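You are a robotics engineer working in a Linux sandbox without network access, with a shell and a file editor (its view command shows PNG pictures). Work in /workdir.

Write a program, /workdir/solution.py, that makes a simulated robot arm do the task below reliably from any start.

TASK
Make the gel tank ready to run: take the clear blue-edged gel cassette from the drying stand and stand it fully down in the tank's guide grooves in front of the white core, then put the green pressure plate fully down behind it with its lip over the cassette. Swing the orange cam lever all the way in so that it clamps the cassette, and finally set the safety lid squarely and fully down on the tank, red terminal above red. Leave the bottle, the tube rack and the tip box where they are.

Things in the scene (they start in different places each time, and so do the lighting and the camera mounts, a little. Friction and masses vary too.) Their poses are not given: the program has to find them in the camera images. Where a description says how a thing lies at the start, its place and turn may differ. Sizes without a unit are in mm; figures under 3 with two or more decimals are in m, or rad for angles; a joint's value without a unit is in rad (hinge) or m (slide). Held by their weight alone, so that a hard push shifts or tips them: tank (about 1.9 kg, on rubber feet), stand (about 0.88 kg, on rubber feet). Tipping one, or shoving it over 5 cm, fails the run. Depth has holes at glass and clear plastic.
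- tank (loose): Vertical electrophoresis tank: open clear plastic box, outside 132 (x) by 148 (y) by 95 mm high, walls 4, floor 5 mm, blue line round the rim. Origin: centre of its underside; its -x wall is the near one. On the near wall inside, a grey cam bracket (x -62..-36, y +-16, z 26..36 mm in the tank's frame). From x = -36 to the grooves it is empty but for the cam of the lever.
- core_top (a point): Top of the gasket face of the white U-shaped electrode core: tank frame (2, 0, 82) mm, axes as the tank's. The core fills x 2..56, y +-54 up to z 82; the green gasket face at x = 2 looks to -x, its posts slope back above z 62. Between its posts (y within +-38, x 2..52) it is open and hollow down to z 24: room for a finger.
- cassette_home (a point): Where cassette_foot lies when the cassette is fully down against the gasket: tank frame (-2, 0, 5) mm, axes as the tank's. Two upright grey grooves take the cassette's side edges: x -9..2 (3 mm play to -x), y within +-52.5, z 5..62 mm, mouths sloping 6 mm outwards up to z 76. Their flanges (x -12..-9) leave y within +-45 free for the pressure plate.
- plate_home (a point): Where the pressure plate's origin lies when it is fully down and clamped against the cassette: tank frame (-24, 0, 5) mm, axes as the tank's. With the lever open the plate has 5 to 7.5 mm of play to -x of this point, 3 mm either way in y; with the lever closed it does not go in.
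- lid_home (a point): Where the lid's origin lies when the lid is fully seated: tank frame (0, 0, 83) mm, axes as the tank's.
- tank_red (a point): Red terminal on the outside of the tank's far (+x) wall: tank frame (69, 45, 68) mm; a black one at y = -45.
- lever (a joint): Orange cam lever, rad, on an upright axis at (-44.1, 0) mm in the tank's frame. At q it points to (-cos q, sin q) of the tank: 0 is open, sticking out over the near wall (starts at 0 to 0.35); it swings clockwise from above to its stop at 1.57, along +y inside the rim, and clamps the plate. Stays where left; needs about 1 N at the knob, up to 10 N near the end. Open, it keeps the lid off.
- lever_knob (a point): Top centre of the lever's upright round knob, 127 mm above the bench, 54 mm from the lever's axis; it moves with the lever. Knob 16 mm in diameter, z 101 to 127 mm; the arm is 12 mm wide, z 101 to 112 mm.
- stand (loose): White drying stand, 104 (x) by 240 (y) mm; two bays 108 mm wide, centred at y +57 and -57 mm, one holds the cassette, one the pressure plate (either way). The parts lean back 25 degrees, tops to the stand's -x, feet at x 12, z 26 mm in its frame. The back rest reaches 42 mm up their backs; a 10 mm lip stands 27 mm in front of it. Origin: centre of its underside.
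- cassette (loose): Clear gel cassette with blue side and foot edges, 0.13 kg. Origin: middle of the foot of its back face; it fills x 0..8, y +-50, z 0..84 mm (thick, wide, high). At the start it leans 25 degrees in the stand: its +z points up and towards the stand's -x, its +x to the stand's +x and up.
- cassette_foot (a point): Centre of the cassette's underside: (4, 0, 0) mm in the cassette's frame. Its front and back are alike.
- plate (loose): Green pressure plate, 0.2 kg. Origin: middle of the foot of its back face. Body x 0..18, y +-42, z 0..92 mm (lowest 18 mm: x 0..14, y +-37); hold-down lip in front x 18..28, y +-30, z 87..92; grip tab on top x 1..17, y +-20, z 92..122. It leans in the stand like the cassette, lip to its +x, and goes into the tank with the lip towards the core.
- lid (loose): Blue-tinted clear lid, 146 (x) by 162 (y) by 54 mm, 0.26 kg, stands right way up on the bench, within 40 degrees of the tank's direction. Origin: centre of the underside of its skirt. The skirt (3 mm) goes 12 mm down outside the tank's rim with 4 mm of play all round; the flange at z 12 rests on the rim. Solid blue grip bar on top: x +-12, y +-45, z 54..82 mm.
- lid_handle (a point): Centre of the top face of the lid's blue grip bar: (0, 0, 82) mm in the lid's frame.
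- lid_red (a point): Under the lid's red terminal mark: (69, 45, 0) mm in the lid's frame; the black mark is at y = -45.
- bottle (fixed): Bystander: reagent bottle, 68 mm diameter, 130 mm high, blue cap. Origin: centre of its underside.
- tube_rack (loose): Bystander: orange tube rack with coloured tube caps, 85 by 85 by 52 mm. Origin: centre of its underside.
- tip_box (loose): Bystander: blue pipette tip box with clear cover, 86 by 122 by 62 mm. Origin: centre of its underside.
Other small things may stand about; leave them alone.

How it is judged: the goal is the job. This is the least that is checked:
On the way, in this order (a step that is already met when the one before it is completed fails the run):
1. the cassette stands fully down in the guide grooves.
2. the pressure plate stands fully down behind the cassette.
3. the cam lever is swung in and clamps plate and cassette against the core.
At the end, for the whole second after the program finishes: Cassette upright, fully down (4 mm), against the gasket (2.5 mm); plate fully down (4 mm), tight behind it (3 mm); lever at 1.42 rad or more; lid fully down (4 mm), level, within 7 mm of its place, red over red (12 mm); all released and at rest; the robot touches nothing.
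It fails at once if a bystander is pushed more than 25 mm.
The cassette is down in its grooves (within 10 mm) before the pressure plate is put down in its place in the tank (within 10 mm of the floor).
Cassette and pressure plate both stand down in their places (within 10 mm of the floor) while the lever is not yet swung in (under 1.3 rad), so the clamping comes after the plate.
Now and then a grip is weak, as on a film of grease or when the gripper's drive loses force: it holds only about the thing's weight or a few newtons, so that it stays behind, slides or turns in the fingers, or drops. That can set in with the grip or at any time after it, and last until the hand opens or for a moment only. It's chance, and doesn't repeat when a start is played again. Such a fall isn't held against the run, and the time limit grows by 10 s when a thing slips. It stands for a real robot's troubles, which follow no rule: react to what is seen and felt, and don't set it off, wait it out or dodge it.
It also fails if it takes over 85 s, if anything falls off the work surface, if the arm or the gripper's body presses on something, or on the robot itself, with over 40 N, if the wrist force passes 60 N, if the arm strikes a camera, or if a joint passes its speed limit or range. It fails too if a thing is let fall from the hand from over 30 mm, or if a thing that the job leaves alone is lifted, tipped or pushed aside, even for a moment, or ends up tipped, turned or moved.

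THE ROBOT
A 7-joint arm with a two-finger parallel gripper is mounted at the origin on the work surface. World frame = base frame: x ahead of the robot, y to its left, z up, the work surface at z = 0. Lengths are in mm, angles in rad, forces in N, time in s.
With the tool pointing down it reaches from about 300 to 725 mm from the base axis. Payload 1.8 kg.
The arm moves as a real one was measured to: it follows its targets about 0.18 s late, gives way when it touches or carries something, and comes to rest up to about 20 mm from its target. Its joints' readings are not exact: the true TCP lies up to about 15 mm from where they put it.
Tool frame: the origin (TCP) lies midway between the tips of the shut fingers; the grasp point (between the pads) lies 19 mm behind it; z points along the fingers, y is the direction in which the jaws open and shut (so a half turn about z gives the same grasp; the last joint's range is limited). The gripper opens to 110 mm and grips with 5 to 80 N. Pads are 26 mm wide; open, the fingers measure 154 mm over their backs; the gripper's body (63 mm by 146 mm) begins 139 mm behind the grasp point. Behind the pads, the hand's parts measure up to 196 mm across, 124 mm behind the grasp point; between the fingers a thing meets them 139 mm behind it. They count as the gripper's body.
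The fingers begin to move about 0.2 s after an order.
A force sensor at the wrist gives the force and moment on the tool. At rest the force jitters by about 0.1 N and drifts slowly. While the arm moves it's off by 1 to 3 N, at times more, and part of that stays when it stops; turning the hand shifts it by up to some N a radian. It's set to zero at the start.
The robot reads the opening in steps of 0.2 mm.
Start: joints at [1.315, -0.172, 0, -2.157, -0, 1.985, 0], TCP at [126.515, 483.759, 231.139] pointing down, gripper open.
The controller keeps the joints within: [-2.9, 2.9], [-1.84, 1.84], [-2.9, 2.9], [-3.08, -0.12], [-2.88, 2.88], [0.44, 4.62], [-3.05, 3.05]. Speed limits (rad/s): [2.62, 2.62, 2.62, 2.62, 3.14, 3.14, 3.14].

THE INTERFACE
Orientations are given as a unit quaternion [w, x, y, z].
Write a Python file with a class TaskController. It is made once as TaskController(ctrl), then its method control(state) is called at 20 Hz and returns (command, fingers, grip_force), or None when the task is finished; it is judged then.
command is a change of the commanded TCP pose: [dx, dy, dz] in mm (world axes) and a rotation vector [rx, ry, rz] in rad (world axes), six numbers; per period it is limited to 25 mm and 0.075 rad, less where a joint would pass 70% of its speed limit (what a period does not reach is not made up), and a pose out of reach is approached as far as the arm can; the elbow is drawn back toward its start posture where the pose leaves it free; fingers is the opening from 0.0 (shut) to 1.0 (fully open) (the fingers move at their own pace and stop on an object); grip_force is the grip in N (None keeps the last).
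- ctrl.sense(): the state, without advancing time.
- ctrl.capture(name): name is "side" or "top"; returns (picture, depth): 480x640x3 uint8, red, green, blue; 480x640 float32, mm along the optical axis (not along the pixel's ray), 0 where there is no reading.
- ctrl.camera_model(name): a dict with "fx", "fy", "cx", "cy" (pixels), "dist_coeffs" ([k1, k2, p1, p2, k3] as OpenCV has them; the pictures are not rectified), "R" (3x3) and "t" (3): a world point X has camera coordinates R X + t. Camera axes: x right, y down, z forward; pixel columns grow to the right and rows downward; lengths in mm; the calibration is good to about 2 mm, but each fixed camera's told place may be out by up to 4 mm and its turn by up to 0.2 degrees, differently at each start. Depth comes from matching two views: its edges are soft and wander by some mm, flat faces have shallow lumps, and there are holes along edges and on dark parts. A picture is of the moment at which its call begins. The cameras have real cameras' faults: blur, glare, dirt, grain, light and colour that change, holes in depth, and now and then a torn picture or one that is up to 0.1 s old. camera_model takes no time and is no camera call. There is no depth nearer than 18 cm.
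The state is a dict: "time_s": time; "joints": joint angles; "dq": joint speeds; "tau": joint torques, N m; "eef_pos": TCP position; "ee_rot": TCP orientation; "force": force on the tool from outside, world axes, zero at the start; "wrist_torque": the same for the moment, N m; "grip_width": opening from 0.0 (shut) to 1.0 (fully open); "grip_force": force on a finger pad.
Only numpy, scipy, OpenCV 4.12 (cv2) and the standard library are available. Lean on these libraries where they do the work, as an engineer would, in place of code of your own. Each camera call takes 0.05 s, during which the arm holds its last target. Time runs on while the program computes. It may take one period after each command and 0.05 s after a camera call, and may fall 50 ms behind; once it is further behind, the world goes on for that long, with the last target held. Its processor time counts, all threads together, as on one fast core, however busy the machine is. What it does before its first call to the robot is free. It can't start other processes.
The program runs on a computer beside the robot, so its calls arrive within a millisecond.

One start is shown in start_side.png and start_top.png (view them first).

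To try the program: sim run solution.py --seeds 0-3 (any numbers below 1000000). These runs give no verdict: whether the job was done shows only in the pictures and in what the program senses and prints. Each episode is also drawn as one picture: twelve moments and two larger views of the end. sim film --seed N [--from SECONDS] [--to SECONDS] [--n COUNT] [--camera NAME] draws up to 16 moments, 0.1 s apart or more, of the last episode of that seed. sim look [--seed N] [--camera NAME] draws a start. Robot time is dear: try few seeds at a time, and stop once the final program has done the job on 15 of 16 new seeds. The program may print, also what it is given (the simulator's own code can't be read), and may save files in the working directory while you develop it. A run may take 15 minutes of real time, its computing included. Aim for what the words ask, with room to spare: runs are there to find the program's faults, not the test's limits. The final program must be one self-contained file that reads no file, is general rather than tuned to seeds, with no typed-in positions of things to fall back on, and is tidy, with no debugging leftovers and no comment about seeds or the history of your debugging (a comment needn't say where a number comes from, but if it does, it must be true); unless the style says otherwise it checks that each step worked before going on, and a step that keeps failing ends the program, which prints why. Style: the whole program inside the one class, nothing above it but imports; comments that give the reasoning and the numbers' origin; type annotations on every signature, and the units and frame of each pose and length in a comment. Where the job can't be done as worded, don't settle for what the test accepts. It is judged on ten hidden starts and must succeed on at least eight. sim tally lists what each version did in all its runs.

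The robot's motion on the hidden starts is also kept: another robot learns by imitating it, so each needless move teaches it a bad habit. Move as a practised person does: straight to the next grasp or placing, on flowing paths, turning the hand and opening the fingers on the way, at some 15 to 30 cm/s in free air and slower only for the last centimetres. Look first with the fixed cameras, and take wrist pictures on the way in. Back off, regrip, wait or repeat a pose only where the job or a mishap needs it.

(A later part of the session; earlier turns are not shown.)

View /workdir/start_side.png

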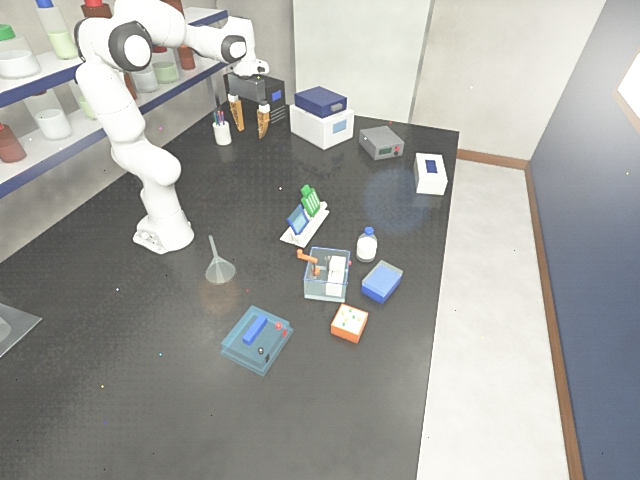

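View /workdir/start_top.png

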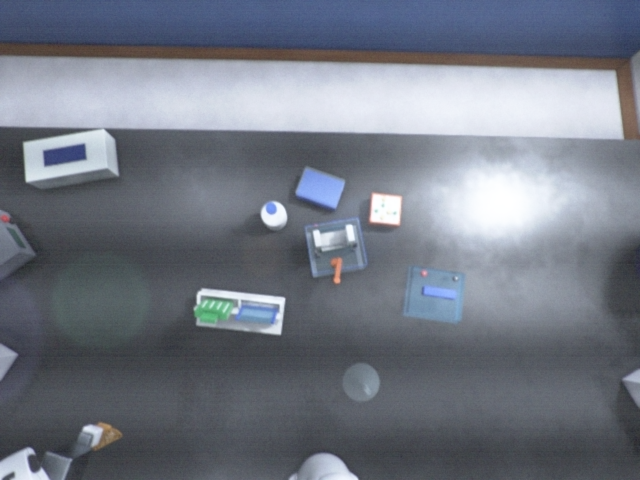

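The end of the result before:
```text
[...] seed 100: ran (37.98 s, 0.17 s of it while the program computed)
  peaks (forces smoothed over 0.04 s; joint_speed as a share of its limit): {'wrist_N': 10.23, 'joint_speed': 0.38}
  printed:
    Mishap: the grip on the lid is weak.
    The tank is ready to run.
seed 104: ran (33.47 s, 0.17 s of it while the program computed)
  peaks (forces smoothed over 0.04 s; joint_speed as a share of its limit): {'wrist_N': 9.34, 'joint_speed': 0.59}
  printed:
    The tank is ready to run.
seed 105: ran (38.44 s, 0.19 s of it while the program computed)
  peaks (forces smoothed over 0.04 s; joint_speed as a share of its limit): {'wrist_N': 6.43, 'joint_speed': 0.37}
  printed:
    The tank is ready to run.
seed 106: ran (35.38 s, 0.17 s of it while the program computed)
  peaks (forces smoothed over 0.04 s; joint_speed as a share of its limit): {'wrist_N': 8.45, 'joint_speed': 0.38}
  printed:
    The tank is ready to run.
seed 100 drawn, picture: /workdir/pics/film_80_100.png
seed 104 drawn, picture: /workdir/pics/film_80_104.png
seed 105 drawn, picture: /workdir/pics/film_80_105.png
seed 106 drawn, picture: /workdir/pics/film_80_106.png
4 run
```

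```bash
cd /workdir && sim run solution.py --seeds 107-110 | grep -v -e drawn -e printed; sim run solution.py --seeds 111-114 | grep -v -e drawn -e printed
```

```text
seed 107: ran (34.58 s, 0.17 s of it while the program computed)
  peaks (forces smoothed over 0.04 s; joint_speed as a share of its limit): {'wrist_N': 9.57, 'joint_speed': 0.39}
    The tank is ready to run.
seed 108: ran (37.13 s, 0.18 s of it while the program computed)
  peaks (forces smoothed over 0.04 s; joint_speed as a share of its limit): {'wrist_N': 8.3, 'joint_speed': 0.41}
    The tank is ready to run.
seed 109: ran (33.62 s, 0.17 s of it while the program computed)
  peaks (forces smoothed over 0.04 s; joint_speed as a share of its limit): {'wrist_N': 6.72, 'joint_speed': 0.38}
    The tank is ready to run.
seed 110: ran (35.11 s, 0.16 s of it while the program computed)
  peaks (forces smoothed over 0.04 s; joint_speed as a share of its limit): {'wrist_N': 8.27, 'joint_speed': 0.38}
    The tank is ready to run.
4 run
seed 111: ran (35.32 s, 0.17 s of it while the program computed)
  peaks (forces smoothed over 0.04 s; joint_speed as a share of its limit): {'wrist_N': 8.03, 'joint_speed': 0.38}
    The tank is ready to run.
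seed 112: ran (41.87 s, 0.17 s of it while the program computed)
  peaks (forces smoothed over 0.04 s; joint_speed as a share of its limit): {'wrist_N': 7.67, 'joint_speed': 0.38}
    Mishap: the grip on the cassette is weak.
    Mishap: the grip on the lid is weak.
    Mishap: the grip on the lid is weak.
    The tank is ready to run.
seed 113: ran (37.58 s, 0.17 s of it while the program computed)
  peaks (forces smoothed over 0.04 s; joint_speed as a share of its limit): {'wrist_N': 8.37, 'joint_speed': 0.38}
    The tank is ready to run.
seed 114: ran (33.52 s, 0.17 s of it while the program computed)
  peaks (forces smoothed over 0.04 s; joint_speed as a share of its limit): {'wrist_N': 9.51, 'joint_speed': 0.45}
    The tank is ready to run.
4 run
```

```bash
cd /workdir && sim run solution.py --seeds 115-119 | grep -v -e drawn -e printed; python3 - <<'E'
import cv2,glob,numpy as np
ims=[]
for k in range(104,120):
    f=sorted(glob.glob(f'pics/film_*_{k}.png'))[-1]; im=cv2.imread(f)[675:,600:][130:370,180:420]
    im=(im*(235/np.percentile(im,99))).clip(0,255).astype(np.uint8); im=cv2.resize(im,None,fx=2,fy=2,interpolation=cv2.INTER_CUBIC); cv2.putText(im,str(k),(5,25),0,.8,(0,255,0),2); ims.append(im)
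cv2.imwrite('a.png',np.vstack([np.hstack(ims[i:i+4]) for i in range(0,16,4)]))
E
sim tally | tail -9
```

View /workdir/a.png

```text
seed 115: ran (36.18 s, 0.17 s of it while the program computed)
  peaks (forces smoothed over 0.04 s; joint_speed as a share of its limit): {'wrist_N': 10.28, 'joint_speed': 0.4}
    The tank is ready to run.
seed 116: ran (36.38 s, 0.17 s of it while the program computed)
  peaks (forces smoothed over 0.04 s; joint_speed as a share of its limit): {'wrist_N': 7.8, 'joint_speed': 0.39}
    The tank is ready to run.
seed 117: ran (36.22 s, 0.17 s of it while the program computed)
  peaks (forces smoothed over 0.04 s; joint_speed as a share of its limit): {'wrist_N': 8.64, 'joint_speed': 0.6}
    The tank is ready to run.
seed 118: ran (43.92 s, 0.17 s of it while the program computed)
  peaks (forces smoothed over 0.04 s; joint_speed as a share of its limit): {'wrist_N': 7.63, 'joint_speed': 0.37}
    Mishap: the grip on the cassette is weak.
    Mishap: the grip on the lid is weak.
    The tank is ready to run.
seed 119: ran (35.1 s, 0.15 s of it while the program computed)
  peaks (forces smoothed over 0.04 s; joint_speed as a share of its limit): {'wrist_N': 9.88, 'joint_speed': 0.39}
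    The tank is ready to run.
5 run
version 6, dev.py: 8 runs, on seeds 4-11; peak wrist force 14 N, highest fall 0 mm, largest shift of a thing to be left alone 0 mm
version 7, dev.py: 8 runs, on seeds 4-11; peak wrist force 13 N, highest fall 0 mm, largest shift of a thing to be left alone 0 mm
version 8, dev.py: 4 runs, on seeds 7,12-14; peak wrist force 10 N, highest fall 0 mm, largest shift of a thing to be left alone 2 mm
version 9, dev.py: 1 runs, on seeds 14; peak wrist force 13 N, highest fall 110 mm, largest shift of a thing to be left alone 4 mm
version 10, dev.py: 1 runs, on seeds 13; peak wrist force 10 N, highest fall 29 mm, largest shift of a thing to be left alone 6 mm
version 11, solution.py: 4 runs, on seeds 100-103; peak wrist force 9 N, highest fall 0 mm, largest shift of a thing to be left alone 0 mm
version 12, dev.py: 1 runs, on seeds 100; peak wrist force 0 N, highest fall 0 mm, largest shift of a thing to be left alone 0 mm
version 13, grab2.py: 24 runs, on seeds 200-223; peak wrist force 0 N, highest fall 0 mm, largest shift of a thing to be left alone 0 mm
version 14, solution.py as it stands: 17 runs, on seeds 100,104-119; peak wrist force 10 N, highest fall 27 mm, largest shift of a thing to be left alone 1 mm
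```

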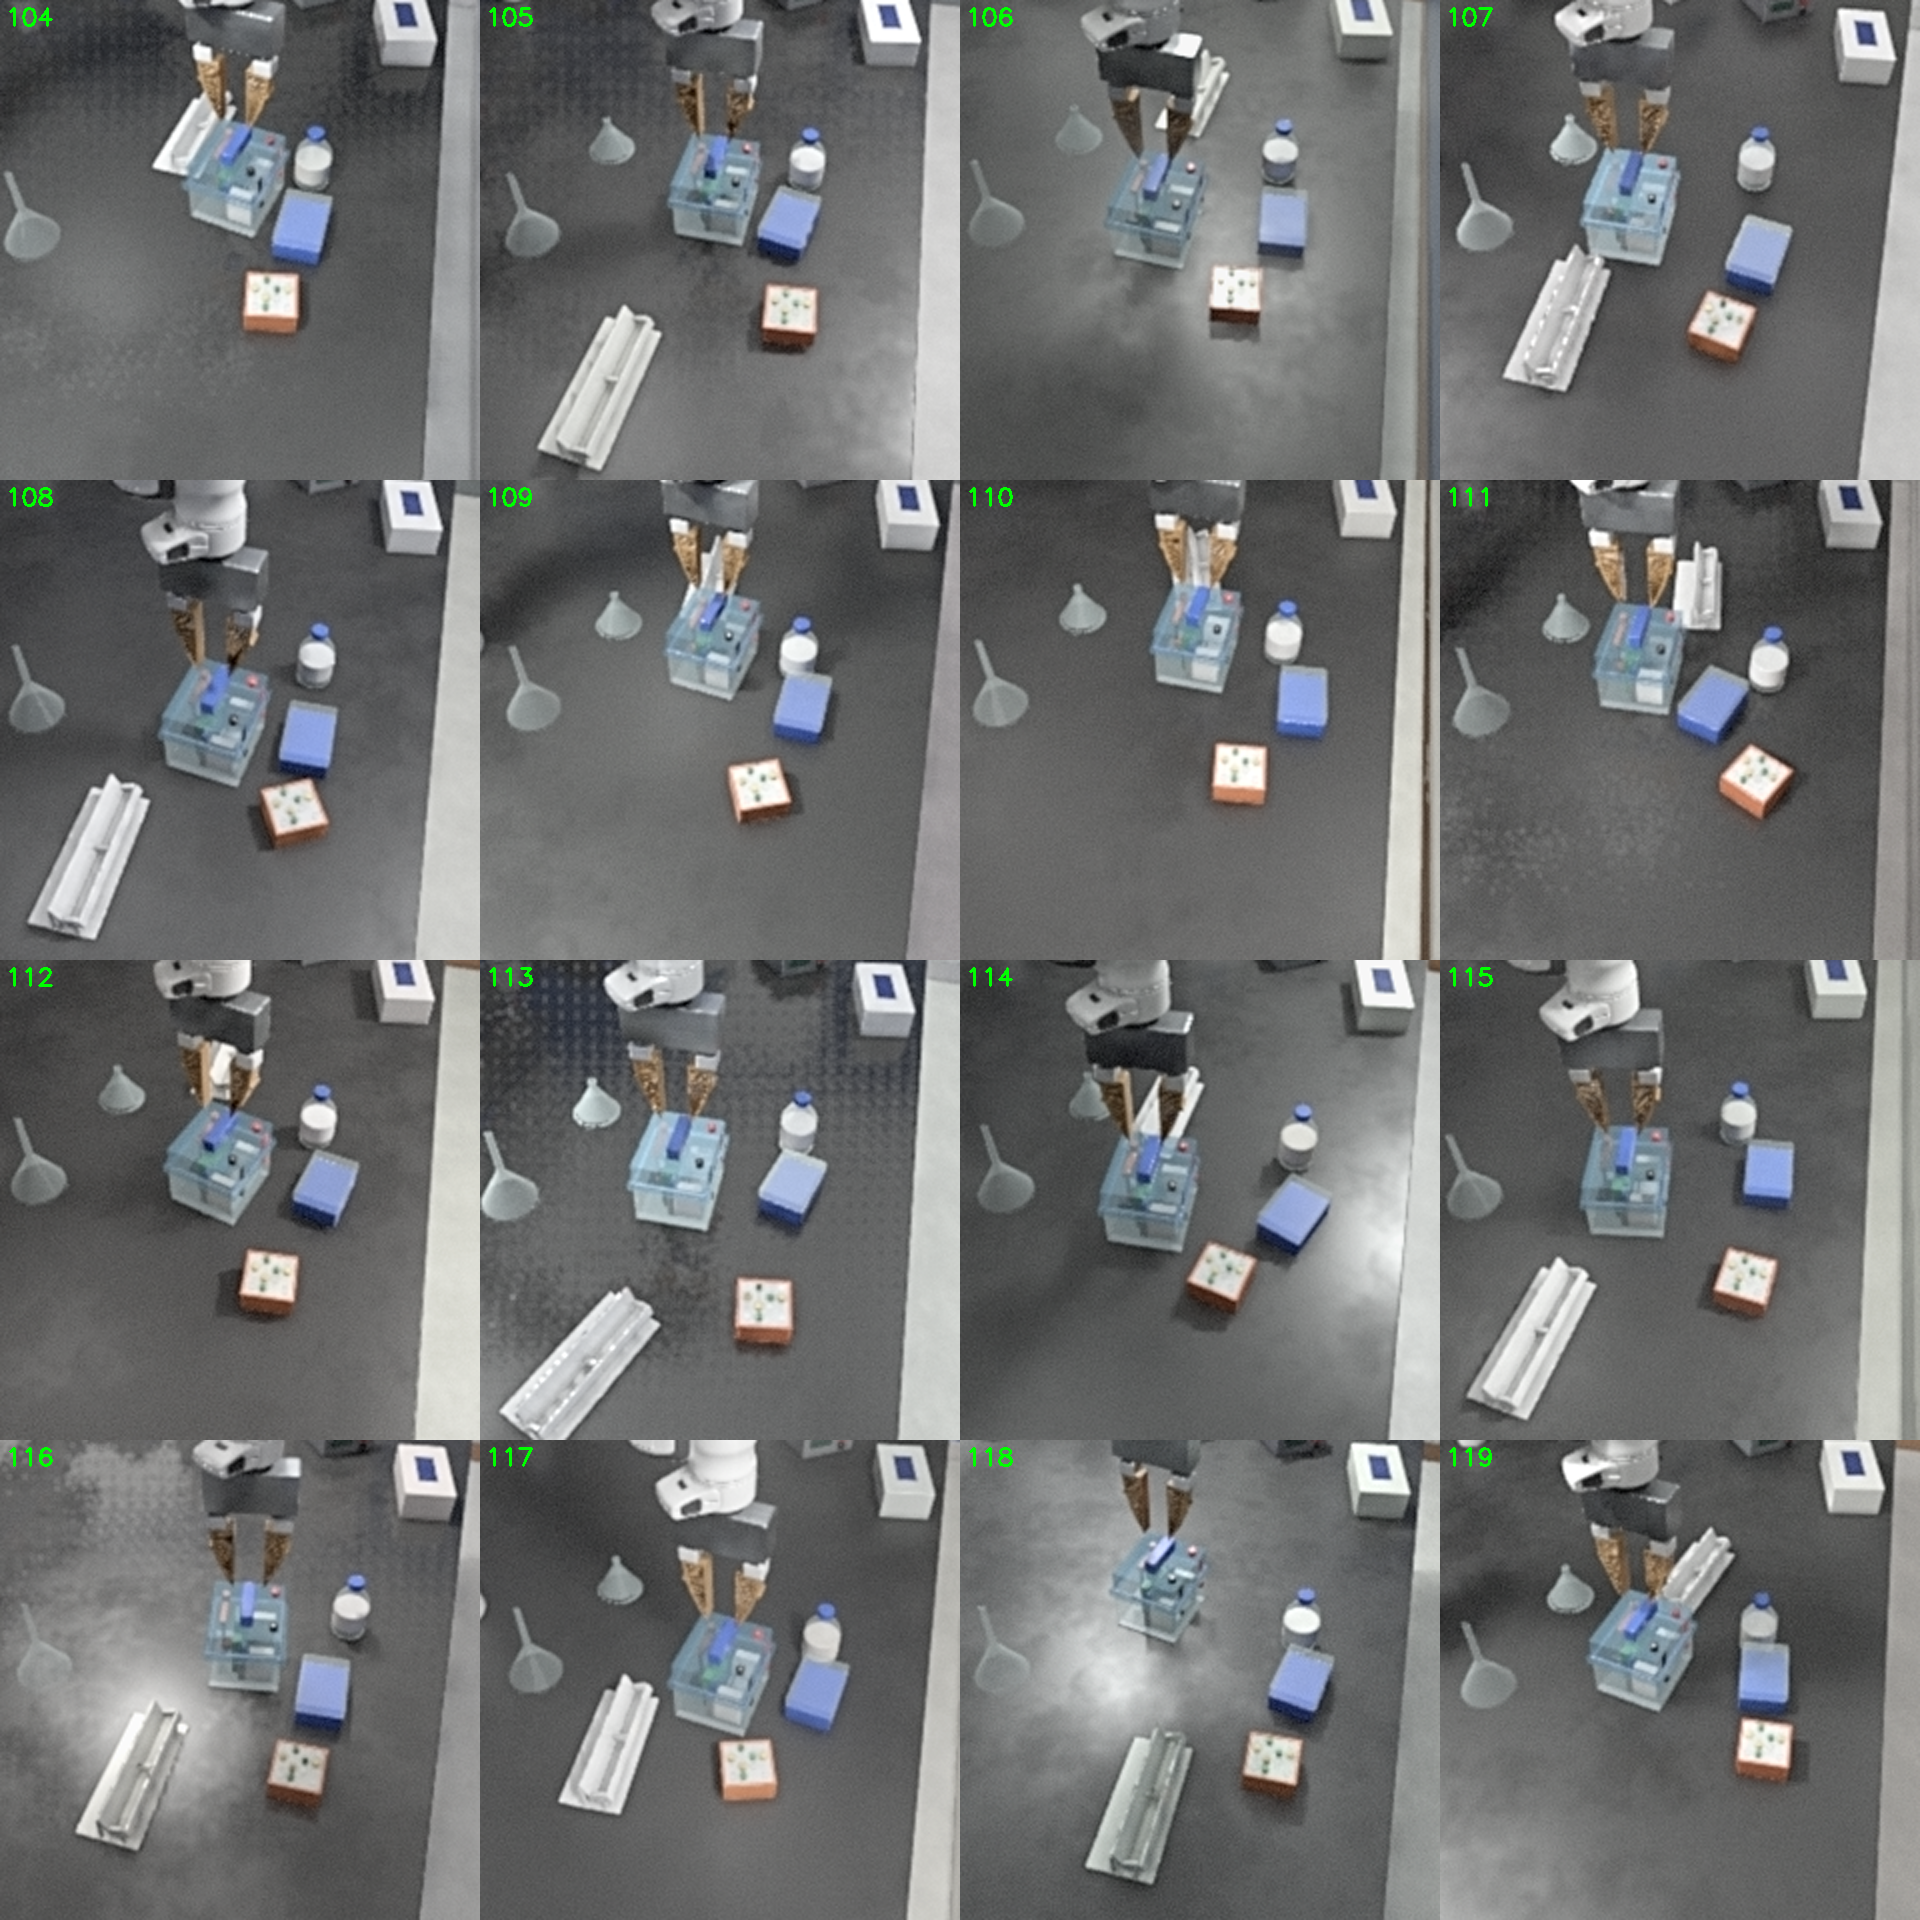

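```bash
cd /workdir && sim --help; sim tally --help; sim film --help
```

```bash
cd /workdir && sim film --seed 118 --from 4.5 --to 10.5 --n 16;  sim film --seed 112 --from 3.5 --to 9.5 --n 16
```

```text
usage: sim [-h] {run,look,film,tally} ...

positional arguments:
  {run,look,film,tally}

options:
  -h, --help            show this help message and exit
usage: sim tally [-h] [program]

positional arguments:
  program

options:
  -h, --help  show this help message and exit
usage: sim film [-h] [--seed SEED] [--from START] [--to STOP] [--n N]
                [--camera CAMERA]

options:
  -h, --help       show this help message and exit
  --seed SEED
  --from START
  --to STOP
  --n N
  --camera CAMERA
```

```text
picture: /workdir/pics/part_2_118.png
picture: /workdir/pics/part_3_112.png
```

View /workdir/pics/part_2_118.png

View /workdir/pics/part_3_112.png

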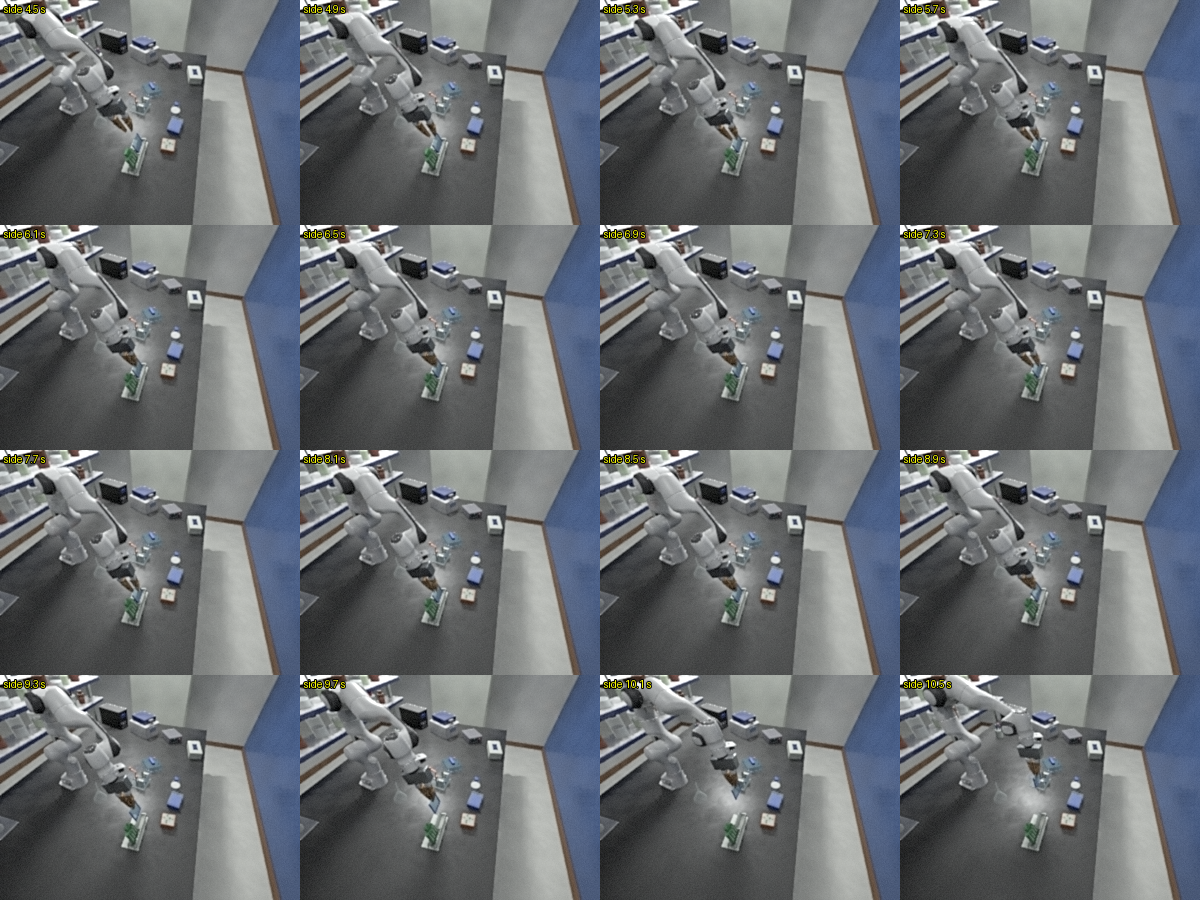

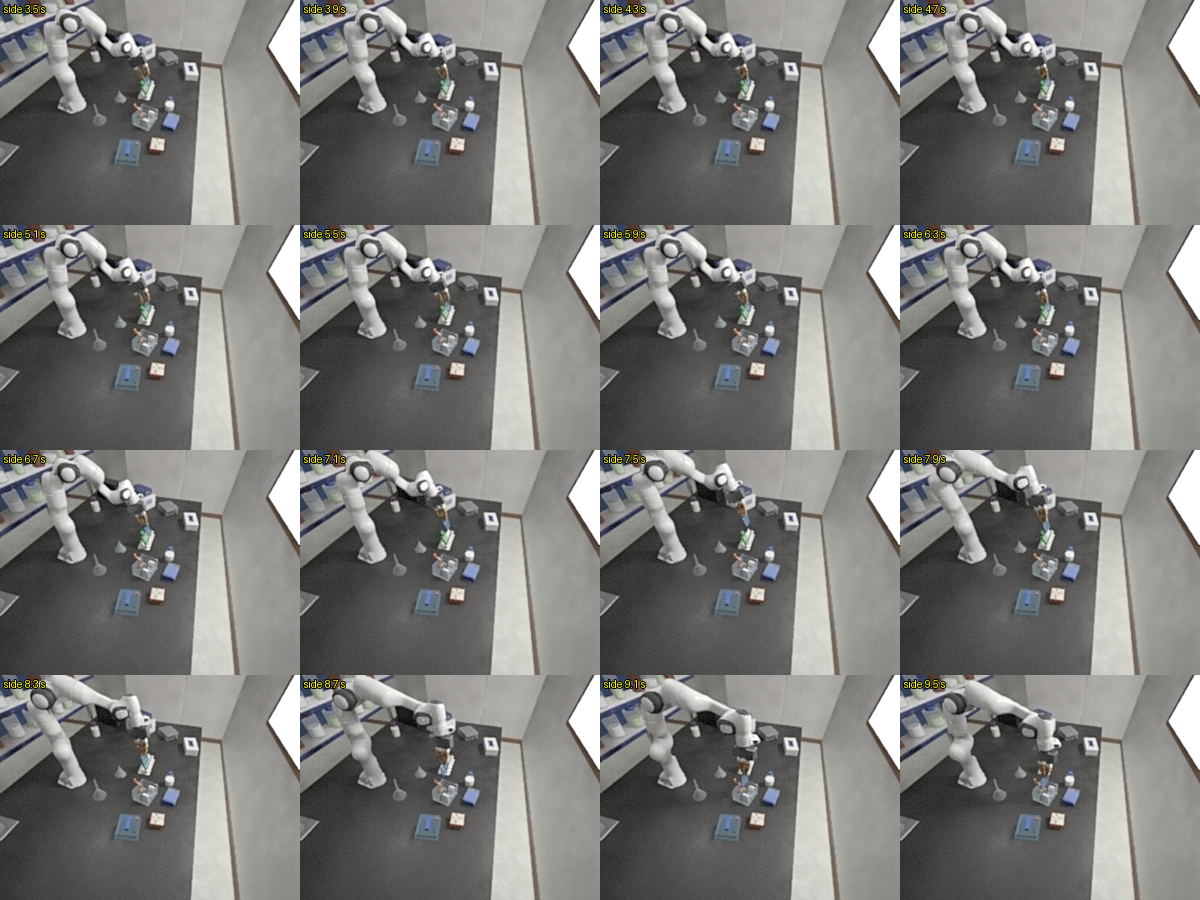

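```bash
cd /workdir && time sim film --seed 118 --from 34 --to 37 --n 4; sim film --seed 118 --from 34 --to 37 --n 1; python3 -c "
import cv2,glob
for f in sorted(glob.glob('pics/part_*_118.png')): print(f,cv2.imread(f).shape)"; sim film --seed 118 --from 33 --to 38.5 --n 16; sim film --seed 112 --from 29.5 --to 36 --n 16; sim film --seed 100 --from 27.5 --to 32.5 --n 16
```

```text
picture: /workdir/pics/part_4_118.png
picture: /workdir/pics/part_5_118.png
pics/part_2_118.png (900, 1200, 3)
pics/part_4_118.png (900, 1200, 3)
pics/part_5_118.png (450, 1200, 3)
picture: /workdir/pics/part_6_118.png
picture: /workdir/pics/part_7_112.png
picture: /workdir/pics/part_8_100.png

real	0m2.435s
user	0m0.027s
sys	0m0.000s
```

```bash
cd /workdir && python3 - <<'E'
import cv2,numpy as np
rows=[]
for f,(cx,cy) in (('part_6_118',(152,85)),('part_7_112',(128,145)),('part_8_100',(138,148))):
    im=cv2.imread(f'pics/{f}.png'); c=[cv2.resize(im[r*225+cy-35:r*225+cy+25,k*300+cx-30:k*300+cx+30],None,fx=4,fy=4,interpolation=cv2.INTER_CUBIC) for r in range(4) for k in range(4)]
    rows+= [np.hstack(c[:8]),np.hstack(c[8:])]
cv2.imwrite('a.png',np.vstack(rows))
E
```

View /workdir/a.png

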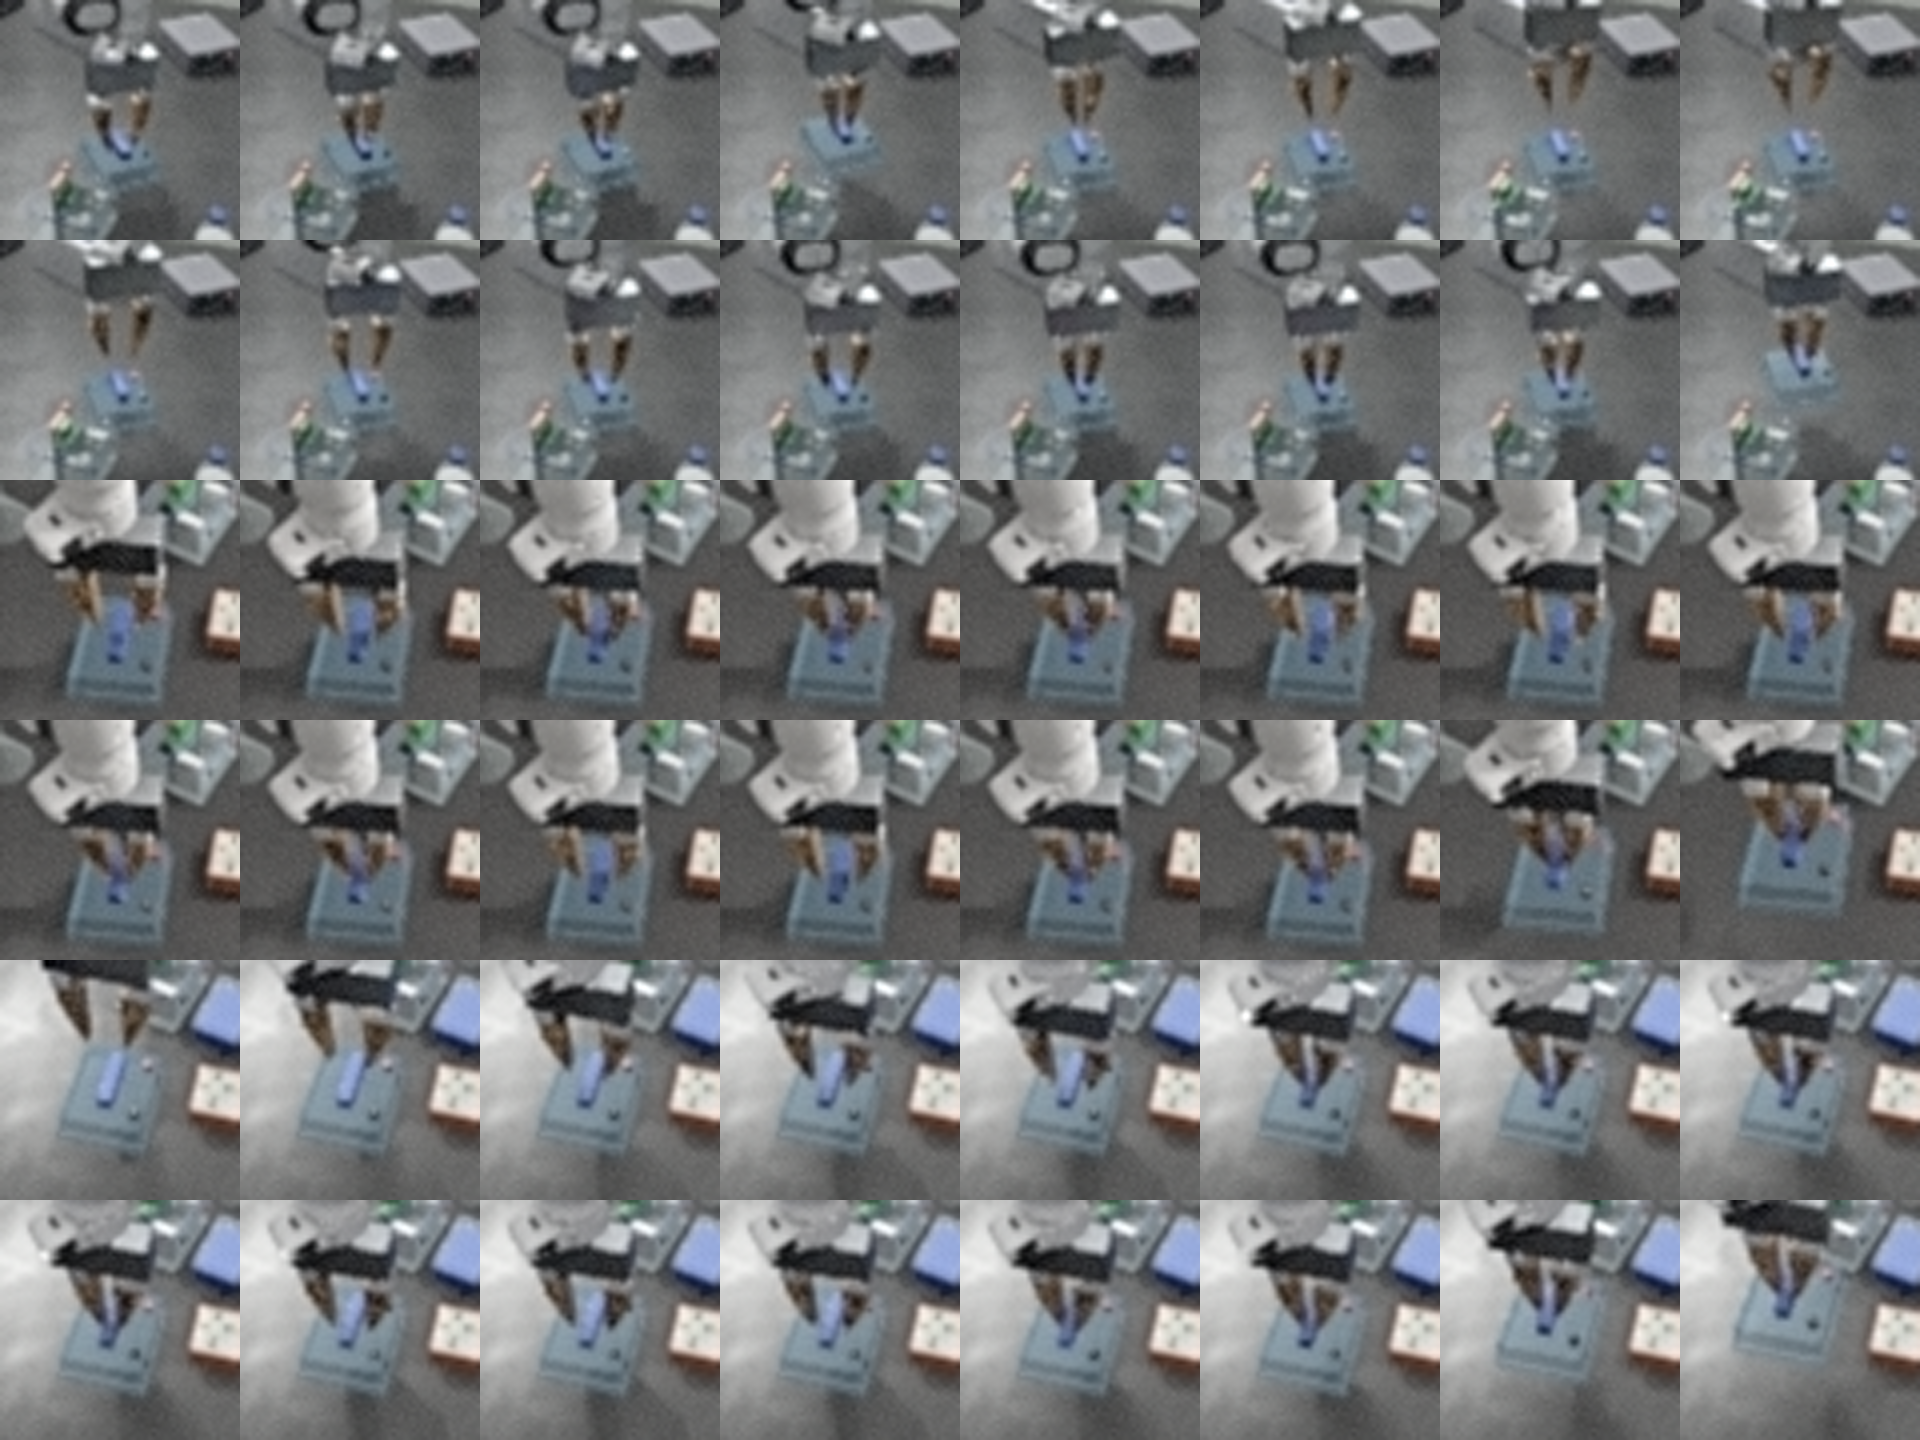

